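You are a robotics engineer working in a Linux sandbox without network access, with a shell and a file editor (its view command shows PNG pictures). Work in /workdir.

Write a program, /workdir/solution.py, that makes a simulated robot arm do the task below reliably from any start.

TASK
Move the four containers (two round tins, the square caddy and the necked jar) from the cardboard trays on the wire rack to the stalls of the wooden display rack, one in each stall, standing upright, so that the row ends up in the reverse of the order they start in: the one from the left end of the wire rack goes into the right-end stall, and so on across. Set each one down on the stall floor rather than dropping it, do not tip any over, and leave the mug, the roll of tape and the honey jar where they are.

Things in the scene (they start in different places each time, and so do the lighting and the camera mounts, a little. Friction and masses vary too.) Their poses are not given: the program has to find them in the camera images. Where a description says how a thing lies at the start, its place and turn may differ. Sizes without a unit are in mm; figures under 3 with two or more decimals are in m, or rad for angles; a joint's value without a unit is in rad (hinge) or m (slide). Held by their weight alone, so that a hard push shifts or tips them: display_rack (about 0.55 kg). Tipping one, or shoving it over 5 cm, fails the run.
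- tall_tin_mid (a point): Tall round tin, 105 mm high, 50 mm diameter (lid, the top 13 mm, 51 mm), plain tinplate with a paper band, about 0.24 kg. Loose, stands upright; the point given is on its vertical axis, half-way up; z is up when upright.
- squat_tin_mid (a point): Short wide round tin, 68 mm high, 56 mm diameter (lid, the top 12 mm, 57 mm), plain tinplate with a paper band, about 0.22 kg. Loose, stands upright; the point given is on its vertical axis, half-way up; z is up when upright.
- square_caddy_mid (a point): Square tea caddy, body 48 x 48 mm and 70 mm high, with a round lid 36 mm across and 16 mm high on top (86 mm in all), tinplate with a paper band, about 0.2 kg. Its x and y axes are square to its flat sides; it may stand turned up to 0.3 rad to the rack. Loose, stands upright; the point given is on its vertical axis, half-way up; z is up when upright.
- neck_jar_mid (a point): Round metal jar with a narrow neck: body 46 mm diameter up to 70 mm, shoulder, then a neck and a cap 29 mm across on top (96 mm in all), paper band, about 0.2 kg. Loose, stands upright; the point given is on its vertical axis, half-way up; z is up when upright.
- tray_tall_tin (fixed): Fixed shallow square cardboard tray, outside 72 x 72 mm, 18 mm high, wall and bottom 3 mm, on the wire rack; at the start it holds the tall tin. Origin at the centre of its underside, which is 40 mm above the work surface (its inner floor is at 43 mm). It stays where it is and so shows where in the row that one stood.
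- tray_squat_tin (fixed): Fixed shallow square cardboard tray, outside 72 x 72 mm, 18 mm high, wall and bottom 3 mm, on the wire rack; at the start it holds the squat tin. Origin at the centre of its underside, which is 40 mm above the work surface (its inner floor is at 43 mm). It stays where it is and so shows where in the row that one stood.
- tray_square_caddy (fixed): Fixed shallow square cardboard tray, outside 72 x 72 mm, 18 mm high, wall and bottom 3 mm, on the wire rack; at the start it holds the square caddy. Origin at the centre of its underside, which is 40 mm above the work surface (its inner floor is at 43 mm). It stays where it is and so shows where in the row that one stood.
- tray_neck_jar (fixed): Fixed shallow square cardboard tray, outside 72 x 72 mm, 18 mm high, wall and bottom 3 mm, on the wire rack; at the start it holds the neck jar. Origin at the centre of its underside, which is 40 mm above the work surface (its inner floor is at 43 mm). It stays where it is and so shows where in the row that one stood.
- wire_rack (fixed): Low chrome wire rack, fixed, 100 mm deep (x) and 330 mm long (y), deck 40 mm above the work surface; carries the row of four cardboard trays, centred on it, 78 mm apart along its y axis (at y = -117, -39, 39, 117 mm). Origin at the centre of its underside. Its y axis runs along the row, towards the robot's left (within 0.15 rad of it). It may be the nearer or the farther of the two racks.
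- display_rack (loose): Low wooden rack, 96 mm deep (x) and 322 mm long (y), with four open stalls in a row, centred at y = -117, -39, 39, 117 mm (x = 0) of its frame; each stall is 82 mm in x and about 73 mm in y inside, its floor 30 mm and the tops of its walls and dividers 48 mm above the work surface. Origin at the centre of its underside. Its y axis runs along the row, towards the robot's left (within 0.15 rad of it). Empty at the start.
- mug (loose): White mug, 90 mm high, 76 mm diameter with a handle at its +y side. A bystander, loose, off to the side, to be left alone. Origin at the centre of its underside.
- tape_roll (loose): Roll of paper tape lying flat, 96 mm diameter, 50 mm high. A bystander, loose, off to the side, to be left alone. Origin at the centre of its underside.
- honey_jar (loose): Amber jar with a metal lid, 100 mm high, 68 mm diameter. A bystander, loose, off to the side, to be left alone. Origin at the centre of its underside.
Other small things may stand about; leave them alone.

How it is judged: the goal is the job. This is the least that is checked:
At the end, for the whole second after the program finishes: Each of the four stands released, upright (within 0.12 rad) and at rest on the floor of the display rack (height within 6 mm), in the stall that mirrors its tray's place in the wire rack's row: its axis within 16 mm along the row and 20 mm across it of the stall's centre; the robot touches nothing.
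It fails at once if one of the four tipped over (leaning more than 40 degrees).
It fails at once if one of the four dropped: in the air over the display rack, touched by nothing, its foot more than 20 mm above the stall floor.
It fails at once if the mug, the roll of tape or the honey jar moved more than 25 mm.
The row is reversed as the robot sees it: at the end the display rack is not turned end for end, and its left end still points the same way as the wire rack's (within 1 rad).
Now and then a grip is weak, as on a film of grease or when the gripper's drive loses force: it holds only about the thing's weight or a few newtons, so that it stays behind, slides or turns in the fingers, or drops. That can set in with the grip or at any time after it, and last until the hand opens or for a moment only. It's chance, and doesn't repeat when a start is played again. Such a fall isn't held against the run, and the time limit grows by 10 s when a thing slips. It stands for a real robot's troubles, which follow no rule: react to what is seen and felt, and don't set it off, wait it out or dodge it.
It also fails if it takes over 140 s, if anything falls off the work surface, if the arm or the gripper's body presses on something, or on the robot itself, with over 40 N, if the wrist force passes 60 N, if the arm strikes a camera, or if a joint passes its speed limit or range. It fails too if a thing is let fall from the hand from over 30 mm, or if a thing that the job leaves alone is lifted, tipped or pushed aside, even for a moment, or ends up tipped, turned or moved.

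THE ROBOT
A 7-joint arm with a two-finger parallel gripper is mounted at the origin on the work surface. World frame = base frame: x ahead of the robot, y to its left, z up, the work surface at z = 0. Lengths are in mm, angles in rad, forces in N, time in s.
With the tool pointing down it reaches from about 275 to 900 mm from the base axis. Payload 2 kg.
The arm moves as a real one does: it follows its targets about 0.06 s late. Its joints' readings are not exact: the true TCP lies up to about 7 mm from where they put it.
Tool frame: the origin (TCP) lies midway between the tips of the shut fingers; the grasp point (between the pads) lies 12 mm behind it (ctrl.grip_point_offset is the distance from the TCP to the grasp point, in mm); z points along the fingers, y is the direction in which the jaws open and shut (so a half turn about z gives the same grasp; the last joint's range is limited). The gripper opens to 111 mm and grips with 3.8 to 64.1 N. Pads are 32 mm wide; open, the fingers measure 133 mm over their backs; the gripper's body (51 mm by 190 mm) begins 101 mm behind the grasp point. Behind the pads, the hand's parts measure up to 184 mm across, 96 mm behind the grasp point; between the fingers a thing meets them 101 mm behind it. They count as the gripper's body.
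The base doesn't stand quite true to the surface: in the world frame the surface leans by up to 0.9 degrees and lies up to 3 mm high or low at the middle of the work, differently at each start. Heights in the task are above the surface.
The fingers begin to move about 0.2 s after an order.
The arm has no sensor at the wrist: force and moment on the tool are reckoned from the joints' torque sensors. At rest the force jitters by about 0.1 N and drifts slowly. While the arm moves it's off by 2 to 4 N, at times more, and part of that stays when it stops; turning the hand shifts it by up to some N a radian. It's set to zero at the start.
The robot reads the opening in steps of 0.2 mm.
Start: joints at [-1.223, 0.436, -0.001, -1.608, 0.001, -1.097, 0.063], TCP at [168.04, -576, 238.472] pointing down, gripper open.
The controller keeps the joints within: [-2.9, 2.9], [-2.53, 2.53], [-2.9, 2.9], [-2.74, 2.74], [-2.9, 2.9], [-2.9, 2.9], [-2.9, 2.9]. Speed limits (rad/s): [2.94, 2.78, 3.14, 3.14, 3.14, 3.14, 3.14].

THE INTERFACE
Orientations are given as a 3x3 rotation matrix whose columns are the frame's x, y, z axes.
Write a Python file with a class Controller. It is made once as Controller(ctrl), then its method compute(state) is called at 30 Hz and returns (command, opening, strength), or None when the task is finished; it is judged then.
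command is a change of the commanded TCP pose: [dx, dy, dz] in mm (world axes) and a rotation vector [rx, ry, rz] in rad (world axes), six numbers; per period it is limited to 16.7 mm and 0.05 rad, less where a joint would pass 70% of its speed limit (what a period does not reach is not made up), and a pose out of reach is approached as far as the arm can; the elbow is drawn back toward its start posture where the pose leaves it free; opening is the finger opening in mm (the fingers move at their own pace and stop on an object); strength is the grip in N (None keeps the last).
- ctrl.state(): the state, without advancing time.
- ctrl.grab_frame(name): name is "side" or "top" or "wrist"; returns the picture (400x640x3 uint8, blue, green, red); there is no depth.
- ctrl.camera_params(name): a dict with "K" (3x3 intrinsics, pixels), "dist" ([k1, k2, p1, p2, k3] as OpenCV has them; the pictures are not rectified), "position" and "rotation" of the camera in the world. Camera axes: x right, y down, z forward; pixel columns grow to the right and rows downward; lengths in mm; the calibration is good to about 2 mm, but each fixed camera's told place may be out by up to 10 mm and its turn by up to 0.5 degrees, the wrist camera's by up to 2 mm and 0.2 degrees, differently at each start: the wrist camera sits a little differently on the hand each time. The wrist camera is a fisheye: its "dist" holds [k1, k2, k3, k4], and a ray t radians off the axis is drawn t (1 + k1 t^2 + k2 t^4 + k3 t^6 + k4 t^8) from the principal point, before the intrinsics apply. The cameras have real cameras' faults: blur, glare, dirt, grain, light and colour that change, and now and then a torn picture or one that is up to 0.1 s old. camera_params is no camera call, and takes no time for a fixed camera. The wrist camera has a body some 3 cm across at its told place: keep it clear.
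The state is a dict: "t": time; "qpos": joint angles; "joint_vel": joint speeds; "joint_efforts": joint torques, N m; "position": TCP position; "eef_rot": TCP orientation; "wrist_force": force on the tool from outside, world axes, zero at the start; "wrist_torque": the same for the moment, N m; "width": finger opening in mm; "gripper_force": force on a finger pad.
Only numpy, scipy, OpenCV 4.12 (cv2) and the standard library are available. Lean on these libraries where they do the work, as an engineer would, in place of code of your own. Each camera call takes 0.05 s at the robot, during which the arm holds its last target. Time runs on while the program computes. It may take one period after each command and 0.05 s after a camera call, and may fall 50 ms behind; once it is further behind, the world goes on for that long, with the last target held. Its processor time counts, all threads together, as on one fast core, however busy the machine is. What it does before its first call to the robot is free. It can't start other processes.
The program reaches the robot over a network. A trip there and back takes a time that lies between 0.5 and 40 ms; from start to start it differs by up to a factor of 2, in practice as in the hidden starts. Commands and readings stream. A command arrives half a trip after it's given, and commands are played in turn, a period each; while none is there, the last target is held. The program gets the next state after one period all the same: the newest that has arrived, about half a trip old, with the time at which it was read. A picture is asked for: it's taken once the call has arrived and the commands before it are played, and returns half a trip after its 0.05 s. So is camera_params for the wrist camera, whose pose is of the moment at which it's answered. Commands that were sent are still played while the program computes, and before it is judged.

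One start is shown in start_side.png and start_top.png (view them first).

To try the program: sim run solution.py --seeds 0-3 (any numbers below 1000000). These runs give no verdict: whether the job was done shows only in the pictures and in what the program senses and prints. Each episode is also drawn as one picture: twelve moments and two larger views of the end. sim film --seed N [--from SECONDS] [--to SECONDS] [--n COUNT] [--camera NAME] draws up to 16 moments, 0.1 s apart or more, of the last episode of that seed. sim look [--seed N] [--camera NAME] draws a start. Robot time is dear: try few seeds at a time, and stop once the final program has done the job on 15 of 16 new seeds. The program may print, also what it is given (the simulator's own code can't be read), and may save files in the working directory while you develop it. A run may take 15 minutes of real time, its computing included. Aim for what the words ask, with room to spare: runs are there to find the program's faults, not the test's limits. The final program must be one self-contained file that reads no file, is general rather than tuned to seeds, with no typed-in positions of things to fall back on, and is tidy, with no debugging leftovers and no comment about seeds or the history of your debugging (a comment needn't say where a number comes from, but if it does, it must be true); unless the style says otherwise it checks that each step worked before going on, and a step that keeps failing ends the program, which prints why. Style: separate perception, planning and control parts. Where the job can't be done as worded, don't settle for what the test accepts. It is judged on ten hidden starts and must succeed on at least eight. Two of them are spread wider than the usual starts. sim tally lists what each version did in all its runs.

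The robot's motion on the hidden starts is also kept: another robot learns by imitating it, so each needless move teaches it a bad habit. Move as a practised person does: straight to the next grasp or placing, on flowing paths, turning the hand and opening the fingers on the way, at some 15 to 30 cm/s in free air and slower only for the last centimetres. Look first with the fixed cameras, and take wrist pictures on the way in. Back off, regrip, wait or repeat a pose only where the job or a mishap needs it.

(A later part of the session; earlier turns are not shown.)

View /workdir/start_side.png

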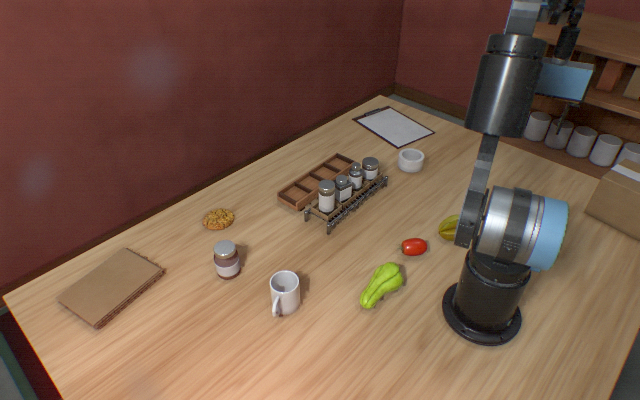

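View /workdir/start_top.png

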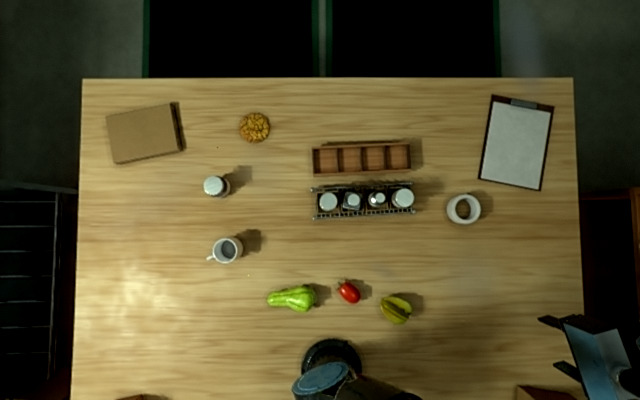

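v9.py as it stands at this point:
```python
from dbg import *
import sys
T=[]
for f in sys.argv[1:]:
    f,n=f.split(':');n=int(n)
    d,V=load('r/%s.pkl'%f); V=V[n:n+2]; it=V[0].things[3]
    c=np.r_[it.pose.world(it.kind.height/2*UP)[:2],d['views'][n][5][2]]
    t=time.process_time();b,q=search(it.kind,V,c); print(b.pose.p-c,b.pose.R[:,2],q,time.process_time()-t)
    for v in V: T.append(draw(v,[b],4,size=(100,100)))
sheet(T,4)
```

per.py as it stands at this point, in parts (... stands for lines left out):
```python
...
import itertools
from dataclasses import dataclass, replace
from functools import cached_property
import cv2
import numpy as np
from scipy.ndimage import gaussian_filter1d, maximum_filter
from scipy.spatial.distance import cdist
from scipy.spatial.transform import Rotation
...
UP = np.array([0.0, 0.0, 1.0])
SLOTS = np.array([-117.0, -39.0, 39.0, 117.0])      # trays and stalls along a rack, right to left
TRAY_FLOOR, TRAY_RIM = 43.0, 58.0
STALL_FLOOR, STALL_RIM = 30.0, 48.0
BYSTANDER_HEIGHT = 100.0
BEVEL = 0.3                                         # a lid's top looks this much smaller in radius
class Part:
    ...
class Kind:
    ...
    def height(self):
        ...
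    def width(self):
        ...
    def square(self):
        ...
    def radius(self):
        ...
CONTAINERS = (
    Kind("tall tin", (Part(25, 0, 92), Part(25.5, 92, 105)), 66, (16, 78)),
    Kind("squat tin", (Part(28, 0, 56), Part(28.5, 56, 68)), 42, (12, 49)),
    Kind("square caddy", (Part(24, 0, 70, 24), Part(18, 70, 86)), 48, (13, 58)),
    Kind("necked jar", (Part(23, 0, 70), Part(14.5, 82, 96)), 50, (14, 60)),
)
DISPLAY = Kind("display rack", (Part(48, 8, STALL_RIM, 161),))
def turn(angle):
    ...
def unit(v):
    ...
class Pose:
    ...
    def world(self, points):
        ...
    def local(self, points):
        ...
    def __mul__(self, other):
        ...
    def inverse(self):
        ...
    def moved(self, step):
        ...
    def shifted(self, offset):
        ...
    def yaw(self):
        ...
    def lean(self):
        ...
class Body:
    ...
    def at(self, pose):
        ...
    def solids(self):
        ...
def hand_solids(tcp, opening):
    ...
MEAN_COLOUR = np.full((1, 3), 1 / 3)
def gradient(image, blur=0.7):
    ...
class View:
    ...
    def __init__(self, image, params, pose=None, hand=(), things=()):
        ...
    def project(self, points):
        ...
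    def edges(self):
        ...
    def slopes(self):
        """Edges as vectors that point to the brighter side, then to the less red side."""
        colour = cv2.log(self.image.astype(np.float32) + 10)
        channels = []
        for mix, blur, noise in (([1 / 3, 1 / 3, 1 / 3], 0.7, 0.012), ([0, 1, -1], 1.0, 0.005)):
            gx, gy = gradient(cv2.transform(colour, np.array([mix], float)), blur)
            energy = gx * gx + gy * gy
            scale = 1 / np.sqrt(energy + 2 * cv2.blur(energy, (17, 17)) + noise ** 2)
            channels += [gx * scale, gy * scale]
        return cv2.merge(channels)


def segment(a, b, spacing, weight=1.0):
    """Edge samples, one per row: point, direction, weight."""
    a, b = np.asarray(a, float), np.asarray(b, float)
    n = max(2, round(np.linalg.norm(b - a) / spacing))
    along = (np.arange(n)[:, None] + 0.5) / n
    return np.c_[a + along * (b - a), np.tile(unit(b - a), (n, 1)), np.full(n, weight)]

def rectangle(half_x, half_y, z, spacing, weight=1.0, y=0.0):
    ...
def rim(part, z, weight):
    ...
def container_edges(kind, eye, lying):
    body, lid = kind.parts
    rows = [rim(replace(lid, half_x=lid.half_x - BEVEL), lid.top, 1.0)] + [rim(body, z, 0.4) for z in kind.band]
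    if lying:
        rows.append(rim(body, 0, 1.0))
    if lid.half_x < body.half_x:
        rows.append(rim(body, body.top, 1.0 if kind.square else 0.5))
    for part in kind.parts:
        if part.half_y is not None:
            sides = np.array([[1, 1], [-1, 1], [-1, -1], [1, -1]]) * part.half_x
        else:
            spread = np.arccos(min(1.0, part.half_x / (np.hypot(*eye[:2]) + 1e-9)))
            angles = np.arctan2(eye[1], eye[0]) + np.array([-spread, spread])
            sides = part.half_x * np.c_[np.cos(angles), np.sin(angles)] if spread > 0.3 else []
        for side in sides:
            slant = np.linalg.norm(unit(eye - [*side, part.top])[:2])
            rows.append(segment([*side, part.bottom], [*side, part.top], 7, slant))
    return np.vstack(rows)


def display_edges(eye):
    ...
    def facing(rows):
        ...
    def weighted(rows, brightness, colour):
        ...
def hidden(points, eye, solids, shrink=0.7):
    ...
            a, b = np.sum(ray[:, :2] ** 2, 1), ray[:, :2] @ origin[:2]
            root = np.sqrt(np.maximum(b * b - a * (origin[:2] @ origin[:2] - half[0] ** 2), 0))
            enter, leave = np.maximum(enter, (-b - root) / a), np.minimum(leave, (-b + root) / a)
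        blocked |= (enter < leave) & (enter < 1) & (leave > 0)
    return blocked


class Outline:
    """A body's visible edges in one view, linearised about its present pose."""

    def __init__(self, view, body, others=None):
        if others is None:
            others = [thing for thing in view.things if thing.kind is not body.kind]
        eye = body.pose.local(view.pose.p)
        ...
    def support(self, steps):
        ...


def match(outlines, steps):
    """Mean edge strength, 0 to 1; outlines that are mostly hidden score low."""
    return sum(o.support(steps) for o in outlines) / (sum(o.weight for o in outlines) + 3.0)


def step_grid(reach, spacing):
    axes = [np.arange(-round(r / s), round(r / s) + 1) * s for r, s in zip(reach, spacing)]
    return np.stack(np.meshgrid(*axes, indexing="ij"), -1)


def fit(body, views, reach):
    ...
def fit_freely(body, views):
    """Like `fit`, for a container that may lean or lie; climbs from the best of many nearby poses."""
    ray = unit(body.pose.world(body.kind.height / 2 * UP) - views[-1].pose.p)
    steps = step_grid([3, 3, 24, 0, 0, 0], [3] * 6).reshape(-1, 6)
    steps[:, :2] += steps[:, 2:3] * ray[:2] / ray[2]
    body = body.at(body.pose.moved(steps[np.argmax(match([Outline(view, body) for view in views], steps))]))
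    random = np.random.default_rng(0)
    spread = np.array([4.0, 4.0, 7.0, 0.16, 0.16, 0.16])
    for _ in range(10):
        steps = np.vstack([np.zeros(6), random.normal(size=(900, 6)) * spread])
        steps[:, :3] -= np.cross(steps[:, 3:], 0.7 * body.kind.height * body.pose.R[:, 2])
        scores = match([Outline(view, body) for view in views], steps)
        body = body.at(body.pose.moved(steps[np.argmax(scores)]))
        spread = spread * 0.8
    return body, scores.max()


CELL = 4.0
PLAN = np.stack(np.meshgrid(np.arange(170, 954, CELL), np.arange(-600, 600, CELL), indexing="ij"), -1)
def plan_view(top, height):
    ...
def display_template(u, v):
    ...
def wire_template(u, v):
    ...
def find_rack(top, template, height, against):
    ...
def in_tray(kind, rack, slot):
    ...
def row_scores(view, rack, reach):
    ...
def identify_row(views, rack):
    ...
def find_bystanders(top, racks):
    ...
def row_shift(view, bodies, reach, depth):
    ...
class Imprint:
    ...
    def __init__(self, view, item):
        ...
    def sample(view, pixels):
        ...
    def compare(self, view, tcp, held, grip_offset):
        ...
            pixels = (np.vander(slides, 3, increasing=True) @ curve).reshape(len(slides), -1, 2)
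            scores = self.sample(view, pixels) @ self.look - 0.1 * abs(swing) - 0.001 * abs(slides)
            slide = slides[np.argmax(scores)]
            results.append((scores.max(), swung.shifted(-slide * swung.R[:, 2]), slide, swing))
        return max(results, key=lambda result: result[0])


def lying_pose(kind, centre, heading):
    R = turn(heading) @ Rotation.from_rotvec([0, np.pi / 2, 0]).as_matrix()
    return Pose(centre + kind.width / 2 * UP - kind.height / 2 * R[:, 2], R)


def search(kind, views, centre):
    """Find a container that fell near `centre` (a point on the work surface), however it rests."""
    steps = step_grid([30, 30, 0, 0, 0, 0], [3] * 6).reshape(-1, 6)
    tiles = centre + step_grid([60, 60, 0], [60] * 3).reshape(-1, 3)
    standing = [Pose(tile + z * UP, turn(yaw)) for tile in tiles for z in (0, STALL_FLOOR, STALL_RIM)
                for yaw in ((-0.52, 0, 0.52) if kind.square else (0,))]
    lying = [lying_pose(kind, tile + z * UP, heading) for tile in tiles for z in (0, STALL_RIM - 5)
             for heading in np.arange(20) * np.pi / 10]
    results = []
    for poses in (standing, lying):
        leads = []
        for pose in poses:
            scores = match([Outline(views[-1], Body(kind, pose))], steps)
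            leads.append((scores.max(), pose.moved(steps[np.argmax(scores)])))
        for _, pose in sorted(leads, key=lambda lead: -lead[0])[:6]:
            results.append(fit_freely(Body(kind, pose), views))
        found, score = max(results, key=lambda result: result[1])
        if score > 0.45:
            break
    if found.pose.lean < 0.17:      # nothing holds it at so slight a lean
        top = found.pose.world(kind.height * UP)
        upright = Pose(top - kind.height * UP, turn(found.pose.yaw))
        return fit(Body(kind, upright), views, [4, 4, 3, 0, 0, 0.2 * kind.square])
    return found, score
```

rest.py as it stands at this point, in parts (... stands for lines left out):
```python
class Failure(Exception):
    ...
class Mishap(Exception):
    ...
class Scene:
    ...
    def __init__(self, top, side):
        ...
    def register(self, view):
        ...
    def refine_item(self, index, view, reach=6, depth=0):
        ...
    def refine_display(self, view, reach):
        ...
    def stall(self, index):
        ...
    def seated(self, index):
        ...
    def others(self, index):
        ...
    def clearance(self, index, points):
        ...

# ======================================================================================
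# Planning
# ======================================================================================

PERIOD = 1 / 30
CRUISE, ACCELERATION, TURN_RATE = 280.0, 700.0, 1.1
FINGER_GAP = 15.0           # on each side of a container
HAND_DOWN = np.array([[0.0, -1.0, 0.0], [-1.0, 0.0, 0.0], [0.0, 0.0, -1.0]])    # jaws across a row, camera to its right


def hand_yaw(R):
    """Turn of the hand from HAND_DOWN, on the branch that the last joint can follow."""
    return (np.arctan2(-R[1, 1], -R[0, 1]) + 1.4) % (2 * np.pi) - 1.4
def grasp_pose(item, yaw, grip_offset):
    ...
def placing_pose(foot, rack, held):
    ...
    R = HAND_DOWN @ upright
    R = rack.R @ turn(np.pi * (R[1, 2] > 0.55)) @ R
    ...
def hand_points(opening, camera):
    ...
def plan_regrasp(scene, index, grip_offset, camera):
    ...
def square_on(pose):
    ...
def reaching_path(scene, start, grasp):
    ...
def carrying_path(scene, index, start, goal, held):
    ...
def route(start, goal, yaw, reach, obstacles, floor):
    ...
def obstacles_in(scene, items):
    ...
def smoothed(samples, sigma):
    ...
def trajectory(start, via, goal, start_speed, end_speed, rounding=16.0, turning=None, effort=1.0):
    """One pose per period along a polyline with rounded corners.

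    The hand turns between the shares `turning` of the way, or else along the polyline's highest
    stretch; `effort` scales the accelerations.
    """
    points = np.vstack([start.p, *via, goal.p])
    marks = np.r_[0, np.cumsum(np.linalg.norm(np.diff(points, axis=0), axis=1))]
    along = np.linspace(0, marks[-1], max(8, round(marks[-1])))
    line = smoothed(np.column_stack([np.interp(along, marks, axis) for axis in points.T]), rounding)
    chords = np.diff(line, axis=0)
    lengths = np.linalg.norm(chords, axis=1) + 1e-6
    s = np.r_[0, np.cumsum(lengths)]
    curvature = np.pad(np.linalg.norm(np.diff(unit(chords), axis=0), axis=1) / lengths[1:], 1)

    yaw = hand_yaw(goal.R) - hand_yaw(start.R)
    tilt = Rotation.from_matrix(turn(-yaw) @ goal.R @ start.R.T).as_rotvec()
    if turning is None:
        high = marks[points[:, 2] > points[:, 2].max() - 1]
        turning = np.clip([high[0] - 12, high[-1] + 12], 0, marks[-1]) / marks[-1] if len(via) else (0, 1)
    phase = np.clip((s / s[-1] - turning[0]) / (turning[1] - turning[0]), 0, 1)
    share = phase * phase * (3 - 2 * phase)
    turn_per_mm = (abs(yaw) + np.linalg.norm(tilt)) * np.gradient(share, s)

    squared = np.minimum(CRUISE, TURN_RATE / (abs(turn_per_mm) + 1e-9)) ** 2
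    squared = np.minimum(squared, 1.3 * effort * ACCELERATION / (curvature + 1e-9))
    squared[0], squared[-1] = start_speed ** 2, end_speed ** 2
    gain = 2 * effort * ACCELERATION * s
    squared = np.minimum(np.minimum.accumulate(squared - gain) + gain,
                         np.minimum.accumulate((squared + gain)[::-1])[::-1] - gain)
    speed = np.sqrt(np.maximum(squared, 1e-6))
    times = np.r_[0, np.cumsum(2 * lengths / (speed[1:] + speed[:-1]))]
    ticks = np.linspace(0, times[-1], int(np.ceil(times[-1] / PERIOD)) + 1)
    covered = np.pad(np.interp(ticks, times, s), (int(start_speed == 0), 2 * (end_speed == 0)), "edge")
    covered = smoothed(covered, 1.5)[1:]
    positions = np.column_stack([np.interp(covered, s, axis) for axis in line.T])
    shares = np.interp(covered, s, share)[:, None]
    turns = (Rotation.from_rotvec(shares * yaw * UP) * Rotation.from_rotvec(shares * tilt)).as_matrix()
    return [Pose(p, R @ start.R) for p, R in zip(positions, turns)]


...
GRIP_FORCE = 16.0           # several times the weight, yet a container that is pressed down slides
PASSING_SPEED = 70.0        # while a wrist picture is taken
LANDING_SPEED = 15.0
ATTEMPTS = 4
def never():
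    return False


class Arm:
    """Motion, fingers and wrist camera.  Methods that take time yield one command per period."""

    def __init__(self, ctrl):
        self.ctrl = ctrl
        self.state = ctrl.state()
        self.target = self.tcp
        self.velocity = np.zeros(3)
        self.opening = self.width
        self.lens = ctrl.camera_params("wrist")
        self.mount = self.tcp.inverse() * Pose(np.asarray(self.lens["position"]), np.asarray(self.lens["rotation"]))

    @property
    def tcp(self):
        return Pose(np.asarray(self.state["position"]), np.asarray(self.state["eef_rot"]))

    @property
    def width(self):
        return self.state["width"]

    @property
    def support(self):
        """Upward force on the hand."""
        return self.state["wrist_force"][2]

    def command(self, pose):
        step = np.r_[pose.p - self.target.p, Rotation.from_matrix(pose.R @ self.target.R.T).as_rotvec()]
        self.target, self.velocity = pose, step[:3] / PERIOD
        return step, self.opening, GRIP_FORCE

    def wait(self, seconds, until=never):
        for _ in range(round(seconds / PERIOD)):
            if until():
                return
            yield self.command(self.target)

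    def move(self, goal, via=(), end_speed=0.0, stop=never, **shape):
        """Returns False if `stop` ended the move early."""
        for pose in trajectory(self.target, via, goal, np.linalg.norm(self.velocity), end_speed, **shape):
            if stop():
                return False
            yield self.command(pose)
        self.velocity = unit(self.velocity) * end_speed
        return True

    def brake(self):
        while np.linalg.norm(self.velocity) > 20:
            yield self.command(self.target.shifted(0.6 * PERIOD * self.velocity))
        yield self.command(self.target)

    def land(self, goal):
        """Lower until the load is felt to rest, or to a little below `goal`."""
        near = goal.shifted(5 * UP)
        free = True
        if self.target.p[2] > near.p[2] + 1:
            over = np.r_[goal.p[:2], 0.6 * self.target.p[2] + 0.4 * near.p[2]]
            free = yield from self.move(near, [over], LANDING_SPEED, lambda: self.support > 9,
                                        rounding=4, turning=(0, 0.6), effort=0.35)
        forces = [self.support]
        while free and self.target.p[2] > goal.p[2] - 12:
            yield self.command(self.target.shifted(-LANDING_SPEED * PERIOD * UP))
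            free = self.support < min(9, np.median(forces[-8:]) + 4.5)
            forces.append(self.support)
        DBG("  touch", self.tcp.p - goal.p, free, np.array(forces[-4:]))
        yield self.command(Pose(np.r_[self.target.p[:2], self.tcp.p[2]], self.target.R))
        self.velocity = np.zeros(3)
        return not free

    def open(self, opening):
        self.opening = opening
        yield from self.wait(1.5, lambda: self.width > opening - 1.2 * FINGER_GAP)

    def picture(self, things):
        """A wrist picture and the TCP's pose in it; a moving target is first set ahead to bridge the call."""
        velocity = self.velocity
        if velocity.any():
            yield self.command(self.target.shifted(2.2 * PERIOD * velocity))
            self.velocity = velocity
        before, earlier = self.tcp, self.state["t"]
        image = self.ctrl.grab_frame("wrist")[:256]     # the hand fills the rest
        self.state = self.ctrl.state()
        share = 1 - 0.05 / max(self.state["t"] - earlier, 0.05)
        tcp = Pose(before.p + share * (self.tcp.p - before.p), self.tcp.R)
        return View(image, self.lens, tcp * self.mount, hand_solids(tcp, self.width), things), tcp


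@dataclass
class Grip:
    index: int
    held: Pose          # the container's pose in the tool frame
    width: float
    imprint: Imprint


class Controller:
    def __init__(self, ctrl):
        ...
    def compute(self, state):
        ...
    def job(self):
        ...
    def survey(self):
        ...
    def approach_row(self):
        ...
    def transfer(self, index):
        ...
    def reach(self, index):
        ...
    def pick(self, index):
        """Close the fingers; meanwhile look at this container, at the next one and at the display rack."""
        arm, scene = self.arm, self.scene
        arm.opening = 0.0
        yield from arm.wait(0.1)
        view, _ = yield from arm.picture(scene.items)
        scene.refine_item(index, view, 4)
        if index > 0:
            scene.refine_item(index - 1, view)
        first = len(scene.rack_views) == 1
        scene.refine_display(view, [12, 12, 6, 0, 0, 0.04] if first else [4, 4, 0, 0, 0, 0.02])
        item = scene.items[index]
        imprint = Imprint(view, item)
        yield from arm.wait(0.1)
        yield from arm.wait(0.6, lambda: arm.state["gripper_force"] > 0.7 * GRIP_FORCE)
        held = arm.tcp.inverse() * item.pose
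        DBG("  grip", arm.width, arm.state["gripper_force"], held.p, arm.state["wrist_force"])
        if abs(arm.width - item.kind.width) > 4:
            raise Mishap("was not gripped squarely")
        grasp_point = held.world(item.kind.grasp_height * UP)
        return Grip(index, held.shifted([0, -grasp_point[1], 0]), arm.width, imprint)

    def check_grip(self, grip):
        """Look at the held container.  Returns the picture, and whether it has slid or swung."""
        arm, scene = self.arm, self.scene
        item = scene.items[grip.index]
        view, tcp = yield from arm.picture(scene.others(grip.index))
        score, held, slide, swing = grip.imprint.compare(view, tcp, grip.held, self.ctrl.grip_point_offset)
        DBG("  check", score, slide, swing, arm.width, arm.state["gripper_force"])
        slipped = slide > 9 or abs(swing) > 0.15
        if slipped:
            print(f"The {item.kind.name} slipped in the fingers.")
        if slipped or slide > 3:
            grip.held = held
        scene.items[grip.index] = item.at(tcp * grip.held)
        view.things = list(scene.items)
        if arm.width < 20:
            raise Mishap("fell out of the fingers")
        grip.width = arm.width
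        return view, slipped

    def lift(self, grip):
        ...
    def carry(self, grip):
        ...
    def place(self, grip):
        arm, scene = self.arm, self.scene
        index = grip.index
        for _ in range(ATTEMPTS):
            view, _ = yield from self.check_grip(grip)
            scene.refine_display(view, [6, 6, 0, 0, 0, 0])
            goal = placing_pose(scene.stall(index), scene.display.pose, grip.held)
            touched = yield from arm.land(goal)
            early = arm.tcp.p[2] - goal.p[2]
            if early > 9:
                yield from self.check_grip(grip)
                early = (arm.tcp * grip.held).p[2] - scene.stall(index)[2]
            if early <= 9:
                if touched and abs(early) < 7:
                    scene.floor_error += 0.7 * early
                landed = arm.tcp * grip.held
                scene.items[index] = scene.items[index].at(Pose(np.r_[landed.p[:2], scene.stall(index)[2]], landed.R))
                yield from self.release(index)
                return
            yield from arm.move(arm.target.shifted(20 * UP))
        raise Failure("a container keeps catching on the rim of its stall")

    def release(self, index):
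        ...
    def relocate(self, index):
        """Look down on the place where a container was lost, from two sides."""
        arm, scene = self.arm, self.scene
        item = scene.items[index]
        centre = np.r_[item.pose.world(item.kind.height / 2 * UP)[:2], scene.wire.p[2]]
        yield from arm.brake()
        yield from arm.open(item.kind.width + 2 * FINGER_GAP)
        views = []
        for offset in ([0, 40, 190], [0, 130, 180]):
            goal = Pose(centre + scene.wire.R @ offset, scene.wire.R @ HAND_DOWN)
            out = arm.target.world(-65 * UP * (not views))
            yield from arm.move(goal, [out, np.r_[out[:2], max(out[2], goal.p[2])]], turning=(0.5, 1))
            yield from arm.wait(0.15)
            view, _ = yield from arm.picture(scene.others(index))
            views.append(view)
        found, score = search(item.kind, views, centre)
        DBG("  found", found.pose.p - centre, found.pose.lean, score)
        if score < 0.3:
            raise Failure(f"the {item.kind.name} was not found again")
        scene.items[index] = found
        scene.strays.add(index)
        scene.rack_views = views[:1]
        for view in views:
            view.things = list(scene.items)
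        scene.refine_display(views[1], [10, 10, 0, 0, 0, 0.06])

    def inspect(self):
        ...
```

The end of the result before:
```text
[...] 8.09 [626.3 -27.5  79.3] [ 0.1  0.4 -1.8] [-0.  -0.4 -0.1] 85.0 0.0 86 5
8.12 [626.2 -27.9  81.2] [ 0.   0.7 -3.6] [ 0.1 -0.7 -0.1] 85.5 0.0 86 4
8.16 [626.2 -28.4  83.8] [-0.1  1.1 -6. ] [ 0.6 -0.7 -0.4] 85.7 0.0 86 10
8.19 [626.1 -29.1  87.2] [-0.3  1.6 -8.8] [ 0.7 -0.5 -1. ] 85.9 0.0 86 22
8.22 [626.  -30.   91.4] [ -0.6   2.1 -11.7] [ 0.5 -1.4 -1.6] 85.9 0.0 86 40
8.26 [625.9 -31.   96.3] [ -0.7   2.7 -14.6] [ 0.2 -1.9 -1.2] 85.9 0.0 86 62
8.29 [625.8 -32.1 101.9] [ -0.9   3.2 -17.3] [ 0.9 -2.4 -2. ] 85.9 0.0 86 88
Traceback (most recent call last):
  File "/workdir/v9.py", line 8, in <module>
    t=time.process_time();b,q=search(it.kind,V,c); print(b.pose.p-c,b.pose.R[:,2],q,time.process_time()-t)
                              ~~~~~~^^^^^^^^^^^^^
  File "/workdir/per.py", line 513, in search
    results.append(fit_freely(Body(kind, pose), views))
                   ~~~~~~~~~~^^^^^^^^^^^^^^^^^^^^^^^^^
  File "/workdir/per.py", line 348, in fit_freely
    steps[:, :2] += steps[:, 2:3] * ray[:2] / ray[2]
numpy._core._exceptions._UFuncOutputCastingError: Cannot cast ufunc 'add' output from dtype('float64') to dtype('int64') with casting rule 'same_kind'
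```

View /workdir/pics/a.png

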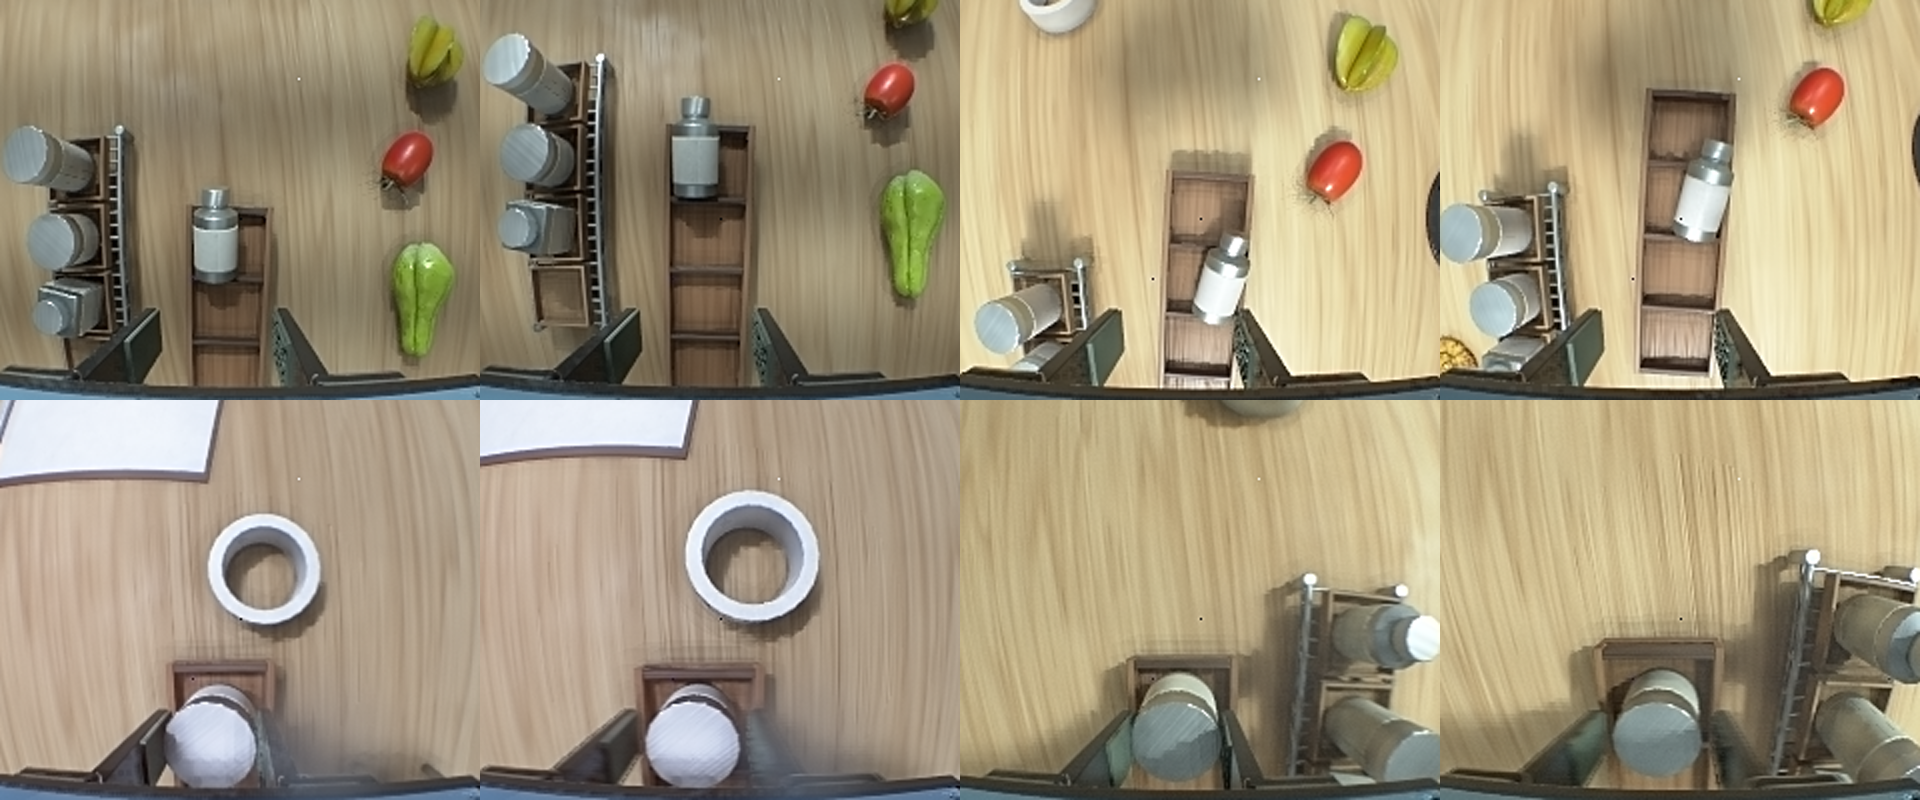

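```bash
cd /workdir; python3 - <<'E'
s=open('per.py').read()
s=s.replace("round(r / s) + 1) * s for","round(r / s) + 1.0) * s for")
open('per.py','w').write(s)
s=open('rest.py').read()
def rep(a,b):
    global s
    assert a in s,a; s=s.replace(a,b)
rep("(abs(yaw) + np.linalg.norm(tilt))","np.hypot(yaw, TILT_SLOWNESS * np.linalg.norm(tilt))")
rep("FINGER_GAP = 15.0 ","TILT_SLOWNESS = 2.5         # tilting the long hand swings the fingertips off their path\nFINGER_GAP = 15.0 ")
rep('''            touched = yield from arm.land(goal)
''','''            if goal.R[:, 2] @ arm.target.R[:, 2] < np.cos(0.05):
                yield from arm.brake()
                yield from arm.move(goal.shifted(26 * UP))
                yield from arm.wait(0.3)
            touched = yield from arm.land(goal, grip.slid)
''')
rep('''    def land(self, goal):
        """Lower until the load is felt to rest, or to a little below `goal`."""''','''    def land(self, goal, doubt=0.0):
        """Lower until the load is felt to rest, or to a little more than `doubt` below `goal`."""''')
rep("goal.p[2] - 12:","goal.p[2] - 12 - doubt:")
rep("    imprint: Imprint\n","    imprint: Imprint\n    slid: float = 0.0   # how far it has been seen to slide\n")
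rep("            grip.held = held\n","            grip.held, grip.slid = held, grip.slid + max(slide, 0)\n")
rep("if touched and abs(early) < 7:","if touched and abs(early) < 7 and not grip.slid and index not in scene.strays:")
rep("for offset in ([0, 40, 190], [0, 130, 180]):","for offset in ([35, 50, 190], [-35, 110, 180]):")
rep("[12, 12, 6, 0, 0, 0.04]","[14, 14, 3, 0, 0, 0.04]")
open('rest.py','w').write(s)
E
python3 v9.py 15272485:3 15273411:3 15281235:3
```

View /workdir/pics/a.png

```text
[-49.27  59.2   25.11] [ 0.98 -0.16  0.14] 0.3532783425435036 3.9458085569999994
[ 16.85 -47.89  27.58] [-0.98  0.08  0.17] 0.37151461676852093 4.364421076999999
[34.73 68.77  0.97] [0. 0. 1.] 0.49348366456324 1.7237312159999991
```

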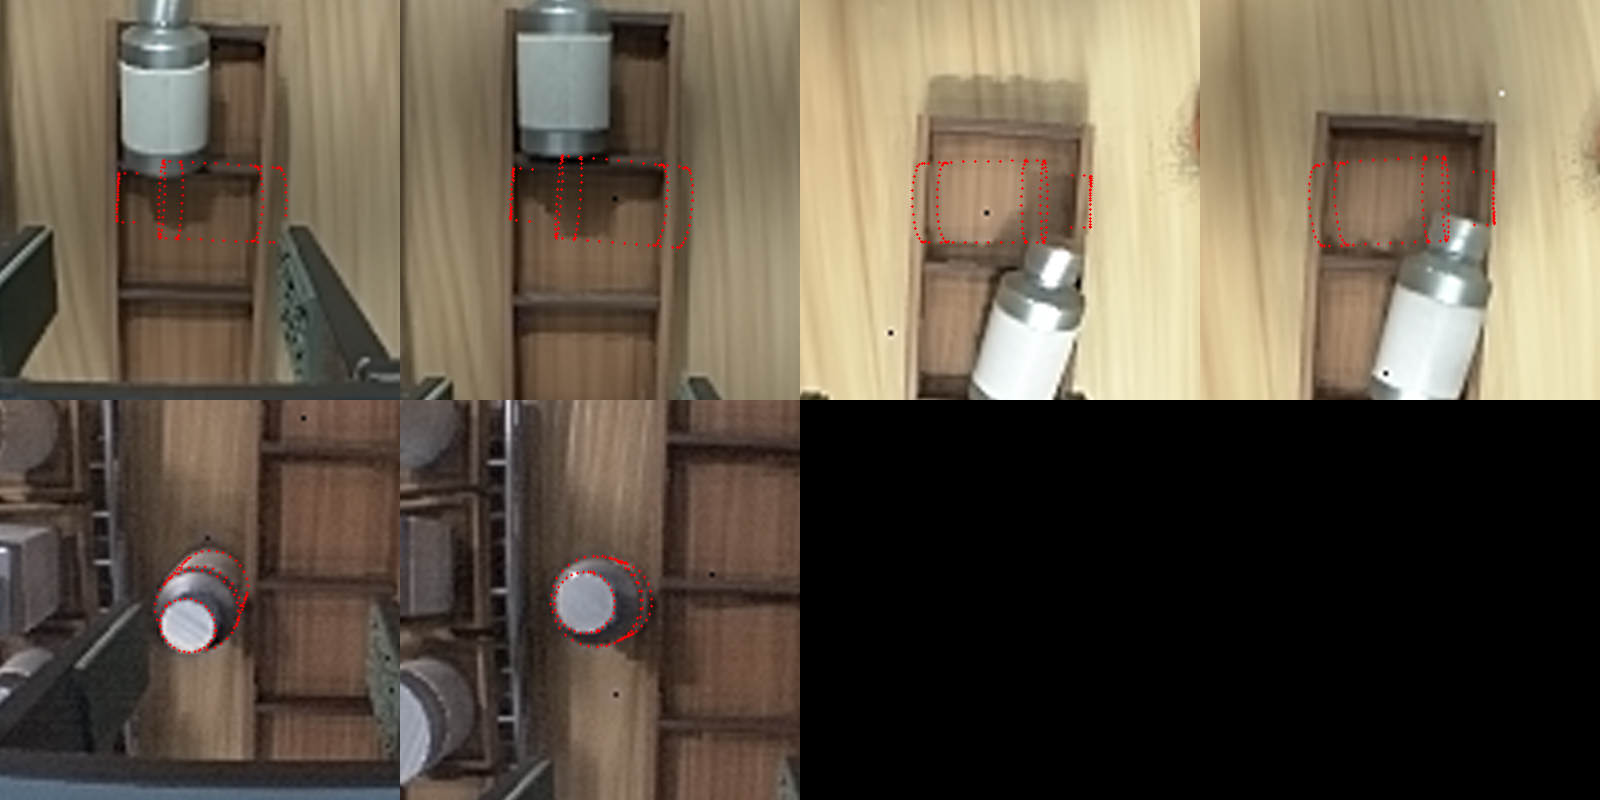

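```bash
cd /workdir; python3 - <<'E'
s=open('per.py').read()
i=s.index('def lying_pose'); j=s.index('    if found.pose.lean < 0.17')
s=s[:i]+'''def grey_spots(view, centre):
    """Points on the work surface near `centre` in front of which something unknown and grey is seen."""
    points = centre + step_grid([200, 200, 0], [4] * 3)[:, :, 0]
    pixels = view.project(points).astype(np.float32)
    colour = np.log(cv2.remap(cv2.blur(view.image, (3, 3)), pixels, None, cv2.INTER_LINEAR) + 12.0)
    known = view.hand + [solid for thing in view.things for solid in thing.solids()]
    free = ~hidden(points.reshape(-1, 3), view.pose.p, known, -3.0).reshape(points.shape[:2])
    warmth = colour[..., 2] - colour[..., 0]
    grey = cv2.GaussianBlur(free * np.clip((np.median(warmth[free]) - warmth) / 0.35, 0, 1), (0, 0), 6)
    peaks = (grey == maximum_filter(grey, 11)) & (grey > 0.5 * grey.max())
    return points[peaks][np.argsort(-grey[peaks])[:4]]


def search(kind, views, centre):
    """Find a container that fell near `centre` (a point on the work surface), however it rests."""
    view = views[-1]
    standing = [(turn(yaw), kind.height / 2) for yaw in ((-0.52, 0, 0.52) if kind.square else (0,))]
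    leaning = [(turn(heading) @ Rotation.from_rotvec([0, 0.35, 0]).as_matrix(), kind.height / 2)
               for heading in np.arange(8) * np.pi / 4]
    lying = [(turn(heading) @ Rotation.from_rotvec([0, np.pi / 2, 0]).as_matrix(), kind.width / 2)
             for heading in np.arange(24) * np.pi / 12]
    steps = step_grid([21, 21, 0, 0, 0, 0], [3] * 6).reshape(-1, 6)
    rays = grey_spots(view, centre) - view.pose.p
    results = []
    for postures in (standing, leaning, lying):
        leads = []
        for ray, (R, middle), base in itertools.product(rays, postures, (0, 40)):
            point = view.pose.p + ray * (1 + (base + middle) / ray[2])
            body = Body(kind, Pose(point - kind.height / 2 * R[:, 2], R))
            scores = match([Outline(view, body)], steps)
            leads.append((scores.max(), body.at(body.pose.moved(steps[np.argmax(scores)]))))
        results += [fit_freely(body, views) for _, body in sorted(leads, key=lambda lead: -lead[0])[:4]]
        found, score = max(results, key=lambda result: result[1], default=(None, 0.0))
        if score > 0.5 or found is None:
            break
'''+s[j:]
s=s.replace("    if found.pose.lean < 0.17:      #","    if found and found.pose.lean < 0.17:        #")
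open('per.py','w').write(s)
E
sed -i 's/    c=np.r_/    for v in V: v.things=v.things[:3]\n    c=np.r_/' v9.py; python3 v9.py 15272485:3 15273411:3 15281235:3
```

View /workdir/pics/a.png

```text
[48.97 -4.57  0.97] [-0.99  0.09  0.07] 0.3594128044766105 3.2715295749999997
[-70.33  12.07  12.77] [ 0.98 -0.17  0.12] 0.36845262064272194 3.0412970789999996
[35.07 69.18 -0.05] [0. 0. 1.] 0.4925570794006593 1.3221919670000002
```

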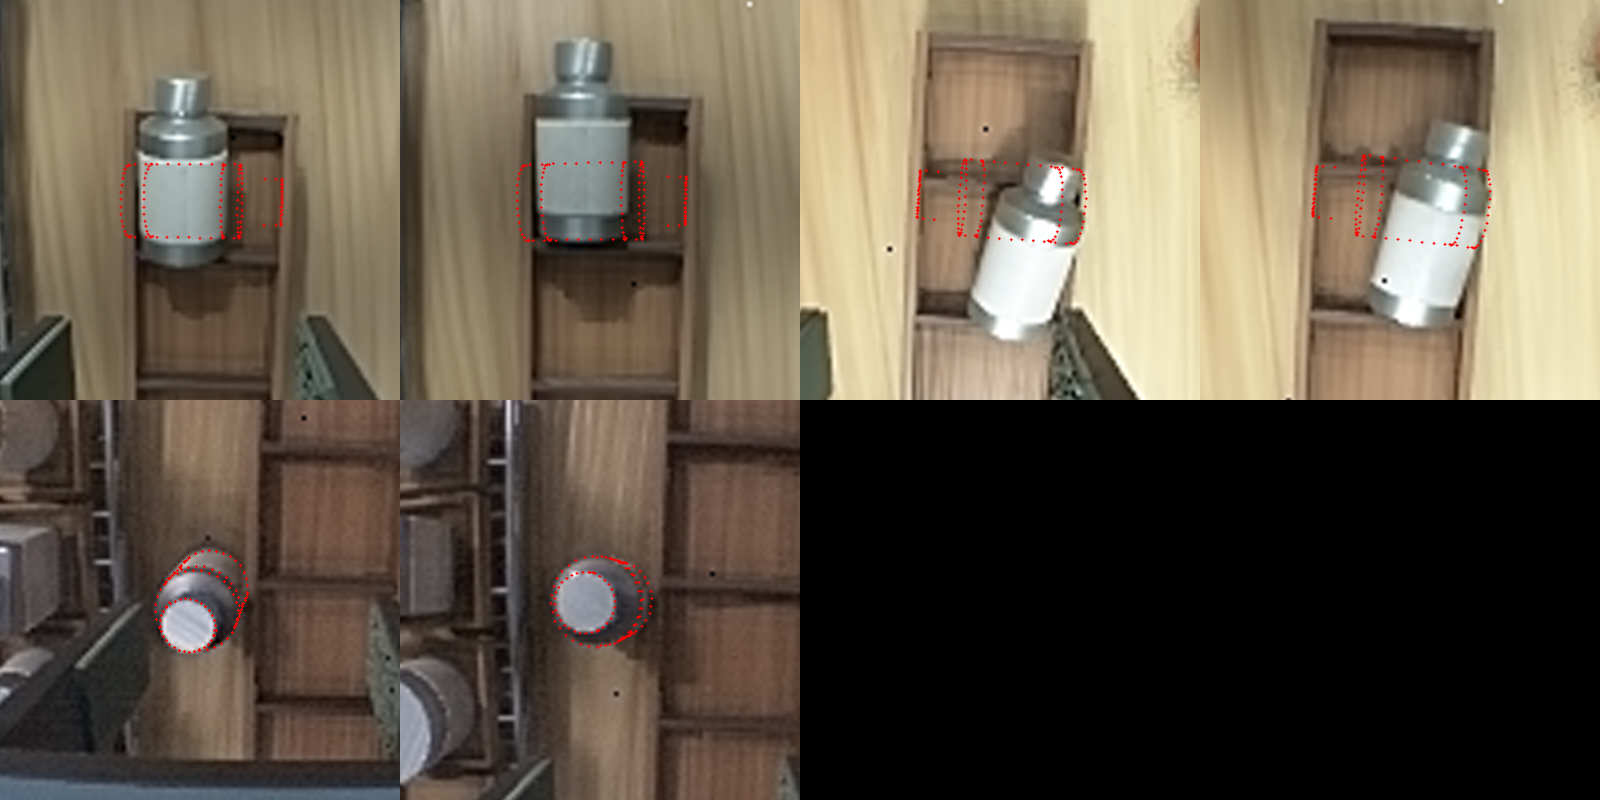

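```bash
cd /workdir; python3 - <<'E'
s=open('per.py').read()
def cut(a,b,new):
    global s
    i=s.index(a); j=s.index(b,i); s=s[:i]+new+s[j:]
def rep(a,b):
    global s
    assert a in s,a; s=s.replace(a,b)
cut("class Outline:","def step_grid",'''class Probe:
    """Points on a body, with their pixels in one view linearised about the body's present pose."""

    def __init__(self, view, pose, points):
        pixels = view.project(points + np.vstack([np.zeros(3), np.eye(3)])[:, None])
        self.by_shift = pixels[1:] - pixels[0]
        by_turn = np.cross((points - pose.p)[:, None], self.by_shift.transpose(1, 2, 0)).transpose(2, 0, 1)
        self.pixels = pixels[0].astype(np.float32)
        self.jacobian = np.concatenate([self.by_shift, by_turn]).reshape(6, -1).astype(np.float32)

    def sample(self, field, steps):
        pixels = (steps.astype(np.float32) @ self.jacobian).reshape(len(steps), -1, 2) + self.pixels
        return cv2.remap(field, pixels, None, cv2.INTER_LINEAR)


class Outline(Probe):
    """A body's visible edges; its support is the picture's edge strength along them."""

    def __init__(self, view, body, others=None):
        if others is None:
            others = [thing for thing in view.things if thing.kind is not body.kind]
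        eye = body.pose.local(view.pose.p)
        solids = view.hand + [solid for other in others for solid in other.solids()]
        self.signed = body.kind is DISPLAY
        if self.signed:
            rows = display_edges(eye)
        else:
            rows = container_edges(body.kind, eye, body.pose.lean > 0.7)
            solids += body.solids()
        points = body.pose.world(rows[:, :3])
        seen = ~hidden(points, view.pose.p, solids)
        seen[0] = True      # never empty
        rows = rows[seen]
        super().__init__(view, body.pose, points[seen])
        dx, dy = unit(np.einsum("knc,nk->nc", self.by_shift, rows[:, 3:6] @ body.pose.R.T)).T
        if self.signed:
            self.field, normal = view.slopes, rows[:, [6, 6, 7, 7]] * np.c_[-dy, dx, -dy, dx]
        else:
            self.field, normal = view.edges, rows[:, 6:] * np.c_[dy * dy - dx * dx, -2 * dx * dy]
        self.normal = normal.astype(np.float32)
        self.weight = abs(rows[:, 6:]).sum()

    def support(self, steps):
        found = self.sample(self.field, steps)
        if self.signed:
            return found.reshape(len(steps), -1) @ self.normal.ravel()
        return np.maximum(found[..., 0] * self.normal[:, 0] + found[..., 1] * self.normal[:, 1], 0).sum(1)


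class Filling(Probe):
    """A container's inside; its support is how grey the picture is there."""

    def __init__(self, view, body):
        rings = [rim(replace(part, half_x=part.half_x - 4, half_y=None), z, 1)[::4, :3]
                 for part in body.kind.parts for z in np.arange(part.bottom + 3, part.top, 16)]
        super().__init__(view, body.pose, body.pose.world(np.vstack(rings)))
        self.field, self.weight = view.greyness, len(self.pixels)

    def support(self, steps):
        return self.sample(self.field, steps).sum(1)


def match(probes, steps):
    """Mean support, up to 1, for each pose step; bodies that are mostly hidden score low."""
    return sum(probe.support(steps) for probe in probes) / (sum(probe.weight for probe in probes) + 3.0)


def likeness(body, views, steps):
    """Edges and colour together, for a container whose posture is unknown."""
    edges = match([Outline(view, body) for view in views], steps)
    return edges * match([Filling(view, body) for view in views], steps)


''')
rep("np.argmax(match([Outline(view, body) for view in views], steps))","np.argmax(likeness(body, views, steps))")
rep("        scores = match([Outline(view, body) for view in views], steps)\n","        scores = likeness(body, views, steps)\n")
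rep("scores = match([Outline(view, body)], steps)","scores = likeness(body, [view], steps)")
rep("[*side, part.top], 7, slant))","[*side, part.top], 3 if lying else 7, slant))")
rep("rim(replace(lid, half_x=lid.half_x - BEVEL), lid.top, 1.0)]","rim(replace(lid, half_x=lid.half_x - BEVEL), lid.top, 0.5 if lying else 1.0)]")
rep("rows.append(rim(body, 0, 1.0))","rows.append(rim(body, 0, 0.5))")
rep('''        return cv2.merge(channels)
''','''        return cv2.merge(channels)

    @cached_property
    def greyness(self):
        """0 for the wood that fills the middle of the picture, 1 for metal and paper."""
        colour = cv2.log(cv2.blur(self.image, (3, 3)).astype(np.float32) + 12)
        warmth = colour[..., 2] - colour[..., 0]
        wood = np.median(warmth[60:200, 220:420])
        return np.clip((wood - warmth) / np.clip(0.6 * wood, 0.1, 0.35), 0, 1).astype(np.float32)
''')
cut("    pixels = view.project(points).astype(np.float32)\n    colour","    known =","    greyness = cv2.remap(view.greyness, view.project(points).astype(np.float32), None, cv2.INTER_LINEAR)\n")
cut("    warmth = colour[..., 2] - colour[..., 0]\n    grey =","    peaks","    grey = cv2.GaussianBlur(free * greyness, (0, 0), 6)\n")
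rep("if score > 0.5 or found","if score > 0.47 or found")
open('per.py','w').write(s)
E
python3 v9.py 15272485:3 15273411:3 15281235:3
```

View /workdir/pics/a.png

```text
[13.57 20.77 43.82] [-0.11 -0.93  0.35] 0.44429492694314704 4.734849174
[-23.49  67.87  53.61] [-0.32 -0.9   0.29] 0.3818968424545874 4.587075560999999
[34.93 69.14 -0.04] [0. 0. 1.] 0.4940764520968619 1.330068786
```

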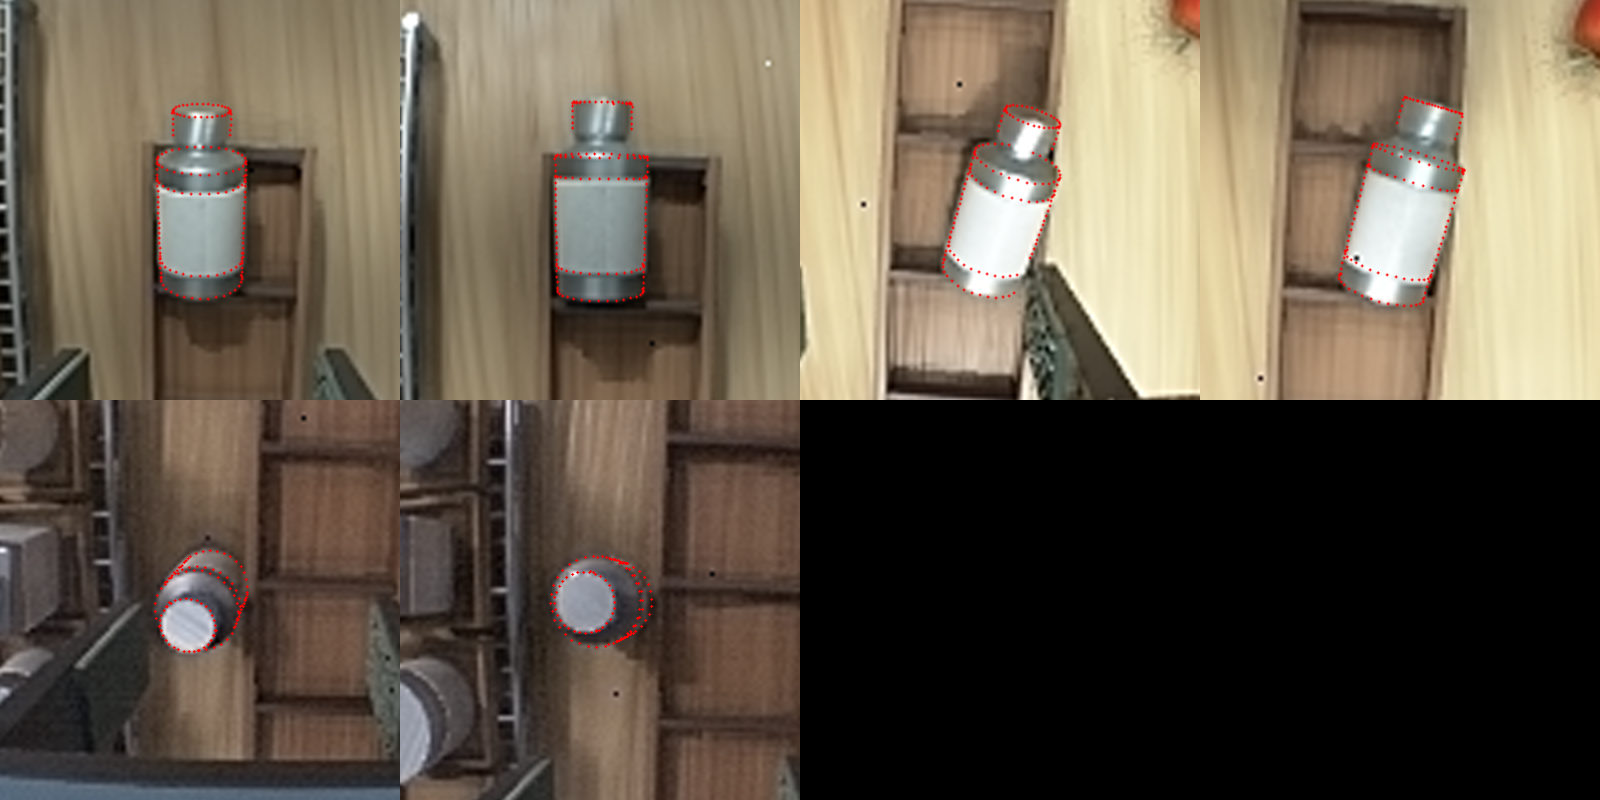

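```bash
cd /workdir; python3 - <<'E'
s=open('per.py').read()
s=s.replace('''    if found and found.pose.lean < 0.17:        #''','''    if found and found.pose.lean > 0.7:         # a tin looks much the same end for end
        flipped = found.at(found.pose * Pose(kind.height * UP, np.diag([-1.0, 1.0, -1.0])))
        return max(fit_freely(found, views), fit_freely(flipped, views), key=lambda result: result[1])
    if found and found.pose.lean < 0.17:        #''')
open('per.py','w').write(s)
E
sed -i 's/if score < 0.3:/if score < 0.22:/' rest.py; sed -i 's/s.w + 1.0/s.w + 4.0/' inj.py
mv r/* old/; (cat per.py rest.py rec.py inj.py; echo "WHEN=(.6,1.4);HOLD=.4") > devi.py; sim run devi.py --seeds 12-17 | grep -v -e printed -e drawn; for f in r/*.txt; do echo $f; sed -n '/carry/,$p' $f; done
```

```text
seed 12: ran (10.16 s, 0.28 s of it while the program computed)
  peaks (forces smoothed over 0.04 s; joint_speed as a share of its limit): {'wrist_N': 25.29, 'joint_speed': 0.25}
    inject 1.39 6.9
    ok
    saved r/15449114
seed 13: ran (24.97 s, 1.54 s of it while the program computed)
  peaks (forces smoothed over 0.04 s; joint_speed as a share of its limit): {'wrist_N': 3.62, 'joint_speed': 0.38}
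    inject 1.04 6.85
    The necked jar fell out of the fingers; looking for it.
    ok
    saved r/15472333
seed 14: ran (17.62 s, 1.32 s of it while the program computed)
  peaks (forces smoothed over 0.04 s; joint_speed as a share of its limit): {'wrist_N': 26.92, 'joint_speed': 0.25}
    inject 1.13 6.575
    The necked jar fell out of the fingers; looking for it.
    ok
    saved r/15461299
seed 15: ran (12.26 s, 1.0 s of it while the program computed)
  peaks (forces smoothed over 0.04 s; joint_speed as a share of its limit): {'wrist_N': 3.93, 'joint_speed': 0.3}
    inject 1.09 6.0333
    The squat tin fell out of the fingers; looking for it.
    Stopped: there is no room for the fingers around the fallen squat tin.
    saved r/15448556
seed 16: ran (42.57 s, 4.83 s of it while the program computed)
  peaks (forces smoothed over 0.04 s; joint_speed as a share of its limit): {'wrist_N': 3.85, 'joint_speed': 0.76}
    inject 0.88 5.6583
    The tall tin slipped in the fingers.
    The tall tin fell out of the fingers; looking for it.
    The tall tin was not gripped squarely; looking for it.
    The tall tin was not gripped squarely; looking for it.
    The tall tin was not gripped squarely; looking for it.
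    Stopped: the tall tin could not be brought to its stall in 4 attempts.
    saved r/15520630
seed 17: ran (11.98 s, 1.17 s of it while the program computed)
  peaks (forces smoothed over 0.04 s; joint_speed as a share of its limit): {'wrist_N': 2.77, 'joint_speed': 0.3}
    inject 0.88 5.8083
    The necked jar fell out of the fingers; looking for it.
    Stopped: there is no room for the fingers around the fallen necked jar.
    saved r/15474486
6 run
r/15448556.txt
  carry 56.00
  found [ -13.  -212.3   36.5] 0.43 0.37
  rack [-0.3  0.9  0. ] 0.00 0.40
  in stall [ -38.4 -111.7    9.3] 0.43
squat tin 1 10.16
  regrasp -9.54 0.13 -0.91 86.00
r/15449114.txt
  carry 62.00
  check 0.86 0.00 0.00 48.30 0.00
  rack [-0.4 -0.3  0. ] 0.00 0.47
  touch [-0.2 -0.  11. ] False [30.6]
  check 0.85 6.00 0.00 45.57 16.00
  item necked jar [0.  0.9 0. ] 0.00 0.55
  in stall [-0.4  0.6  0. ] 0.00
r/15461299.txt
  carry 58.00
  found [-31.8  63.6  27.3] 0.00 0.44
  rack [-1.6  1.3  0. ] 0.00 0.37
  in stall [-14.8  76.2  -0.4] 0.00
necked jar 1 10.51
  regrasp 24.10 -0.01 -1.00 76.00
  item necked jar [-0.2  1.3  0. ] 0.00 0.52
  item squat tin [0. 0. 0.] 0.00 0.00
  rack [0. 0. 0.] -0.00 0.34
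  grip 45.57 20.14 [-0.9  0.4 43.2] [-5.7  2.3  3. ]
  check 0.85 2.00 0.00 45.57 16.00
  carry 58.00
  check 0.83 2.00 0.00 45.57 16.00
  rack [0. 0. 0.] 0.00 0.34
  touch [0.2 0.  0. ] False [-1.4 -1.  -1.1 22.9]
  item necked jar [0. 0. 0.] 0.00 0.52
  in stall [ 0.2 -0.1  0. ] 0.00
r/15472333.txt
  carry 58.00
  found [24.9 53.4 25.2] 1.26 0.39
  rack [0.  0.7 0. ] 0.00 0.54
  in stall [ 54.1 164.5  -4.8] 1.26
necked jar 1 10.97
  regrasp 9.20 1.40 -0.98 76.00
  item necked jar [0.3 0.4 0. ] 0.00 0.48
  item square caddy [2.  0.8 0. ] -0.02 0.39
  rack [0. 0. 0.] 0.00 0.53
  grip 45.78 18.18 [-43.2  -1.   18. ] [ 3.8 -5.4  2.3]
  check 0.60 0.00 0.00 45.78 15.95
  carry 148.00
  check 0.56 0.00 0.00 45.78 15.96
  rack [0. 0. 0.] 0.00 0.47
  touch [ 0.1 -0.6 -1.2] False [-0.9 -0.6 -0.7  3.4]
  item necked jar [ 0. -4.  0.] 0.00 0.57
  in stall [ 0.7 -5.   0. ] 0.00
r/15474486.txt
  carry 56.00
  found [-47.6  61.9  17.9] 1.48 0.29
  rack [-1.5  1.5  0. ] 0.00 0.42
  in stall [-71.6  94.1 -12.1] 1.48
necked jar 1 9.79
  regrasp -17.61 0.02 -0.82 62
r/15520630.txt
  carry 60.00
  check 0.28 44.00 0.10 10.92 0.00
  found [28.9 86.9 55.4] 1.28 0.48
  rack [-1.5  0.5  0. ] 0.00 0.45
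  in stall [39.8 75.7 25.6] 1.28
tall tin 1 9.43
  regrasp 11.49 1.64 -0.84 80.00
  item tall tin [-1.7 -0.7  0. ] 0.00 0.61
  item squat tin [ 0.3 -1.7  0. ] 0.00 0.49
  rack [-0.3 -1.1  0. ] 0.00 0.46
  grip 0.42 0.00 [20.2  3.  78.8] [1.7 1.6 2.1]
  found [52.7  3.9 55. ] 1.31 0.50
  rack [-0.3  0.   0. ] -0.00 0.47
  in stall [41.4 76.5 25.3] 1.31
tall tin 2 19.81
  regrasp 8.72 1.63 -0.82 80.00
  item tall tin [-0.8  0.   0. ] 0.00 0.53
  item squat tin [ 2.2 -0.7  0. ] 0.00 0.45
  rack [0. 0. 0.] 0.00 0.50
  grip 0.42 0.00 [ 28.6  26.6 106.2] [2.6 2.1 0.6]
  found [42.1  0.2 43.7] 0.76 0.41
  rack [-1.6  3.3  0. ] -0.00 0.42
  in stall [33.  71.2 14. ] 0.76
tall tin 3 30.87
  regrasp 34.97 1.47 -1.00 80.00
  item tall tin [-1.2 -0.9  0. ] 0.00 0.35
  item squat tin [-1.7  2.9  0. ] 0.00 0.61
  rack [ 0.5 -2.7  0. ] 0.00 0.43
  grip 0.42 0.00 [52.8 49.9 76.3] [1.4 0.9 1.2]
  found [44.7  0.3 57. ] 1.32 0.44
  rack [-0.2 -1.1  0. ] -0.00 0.41
  in stall [41.  76.8 27.2] 1.32
```

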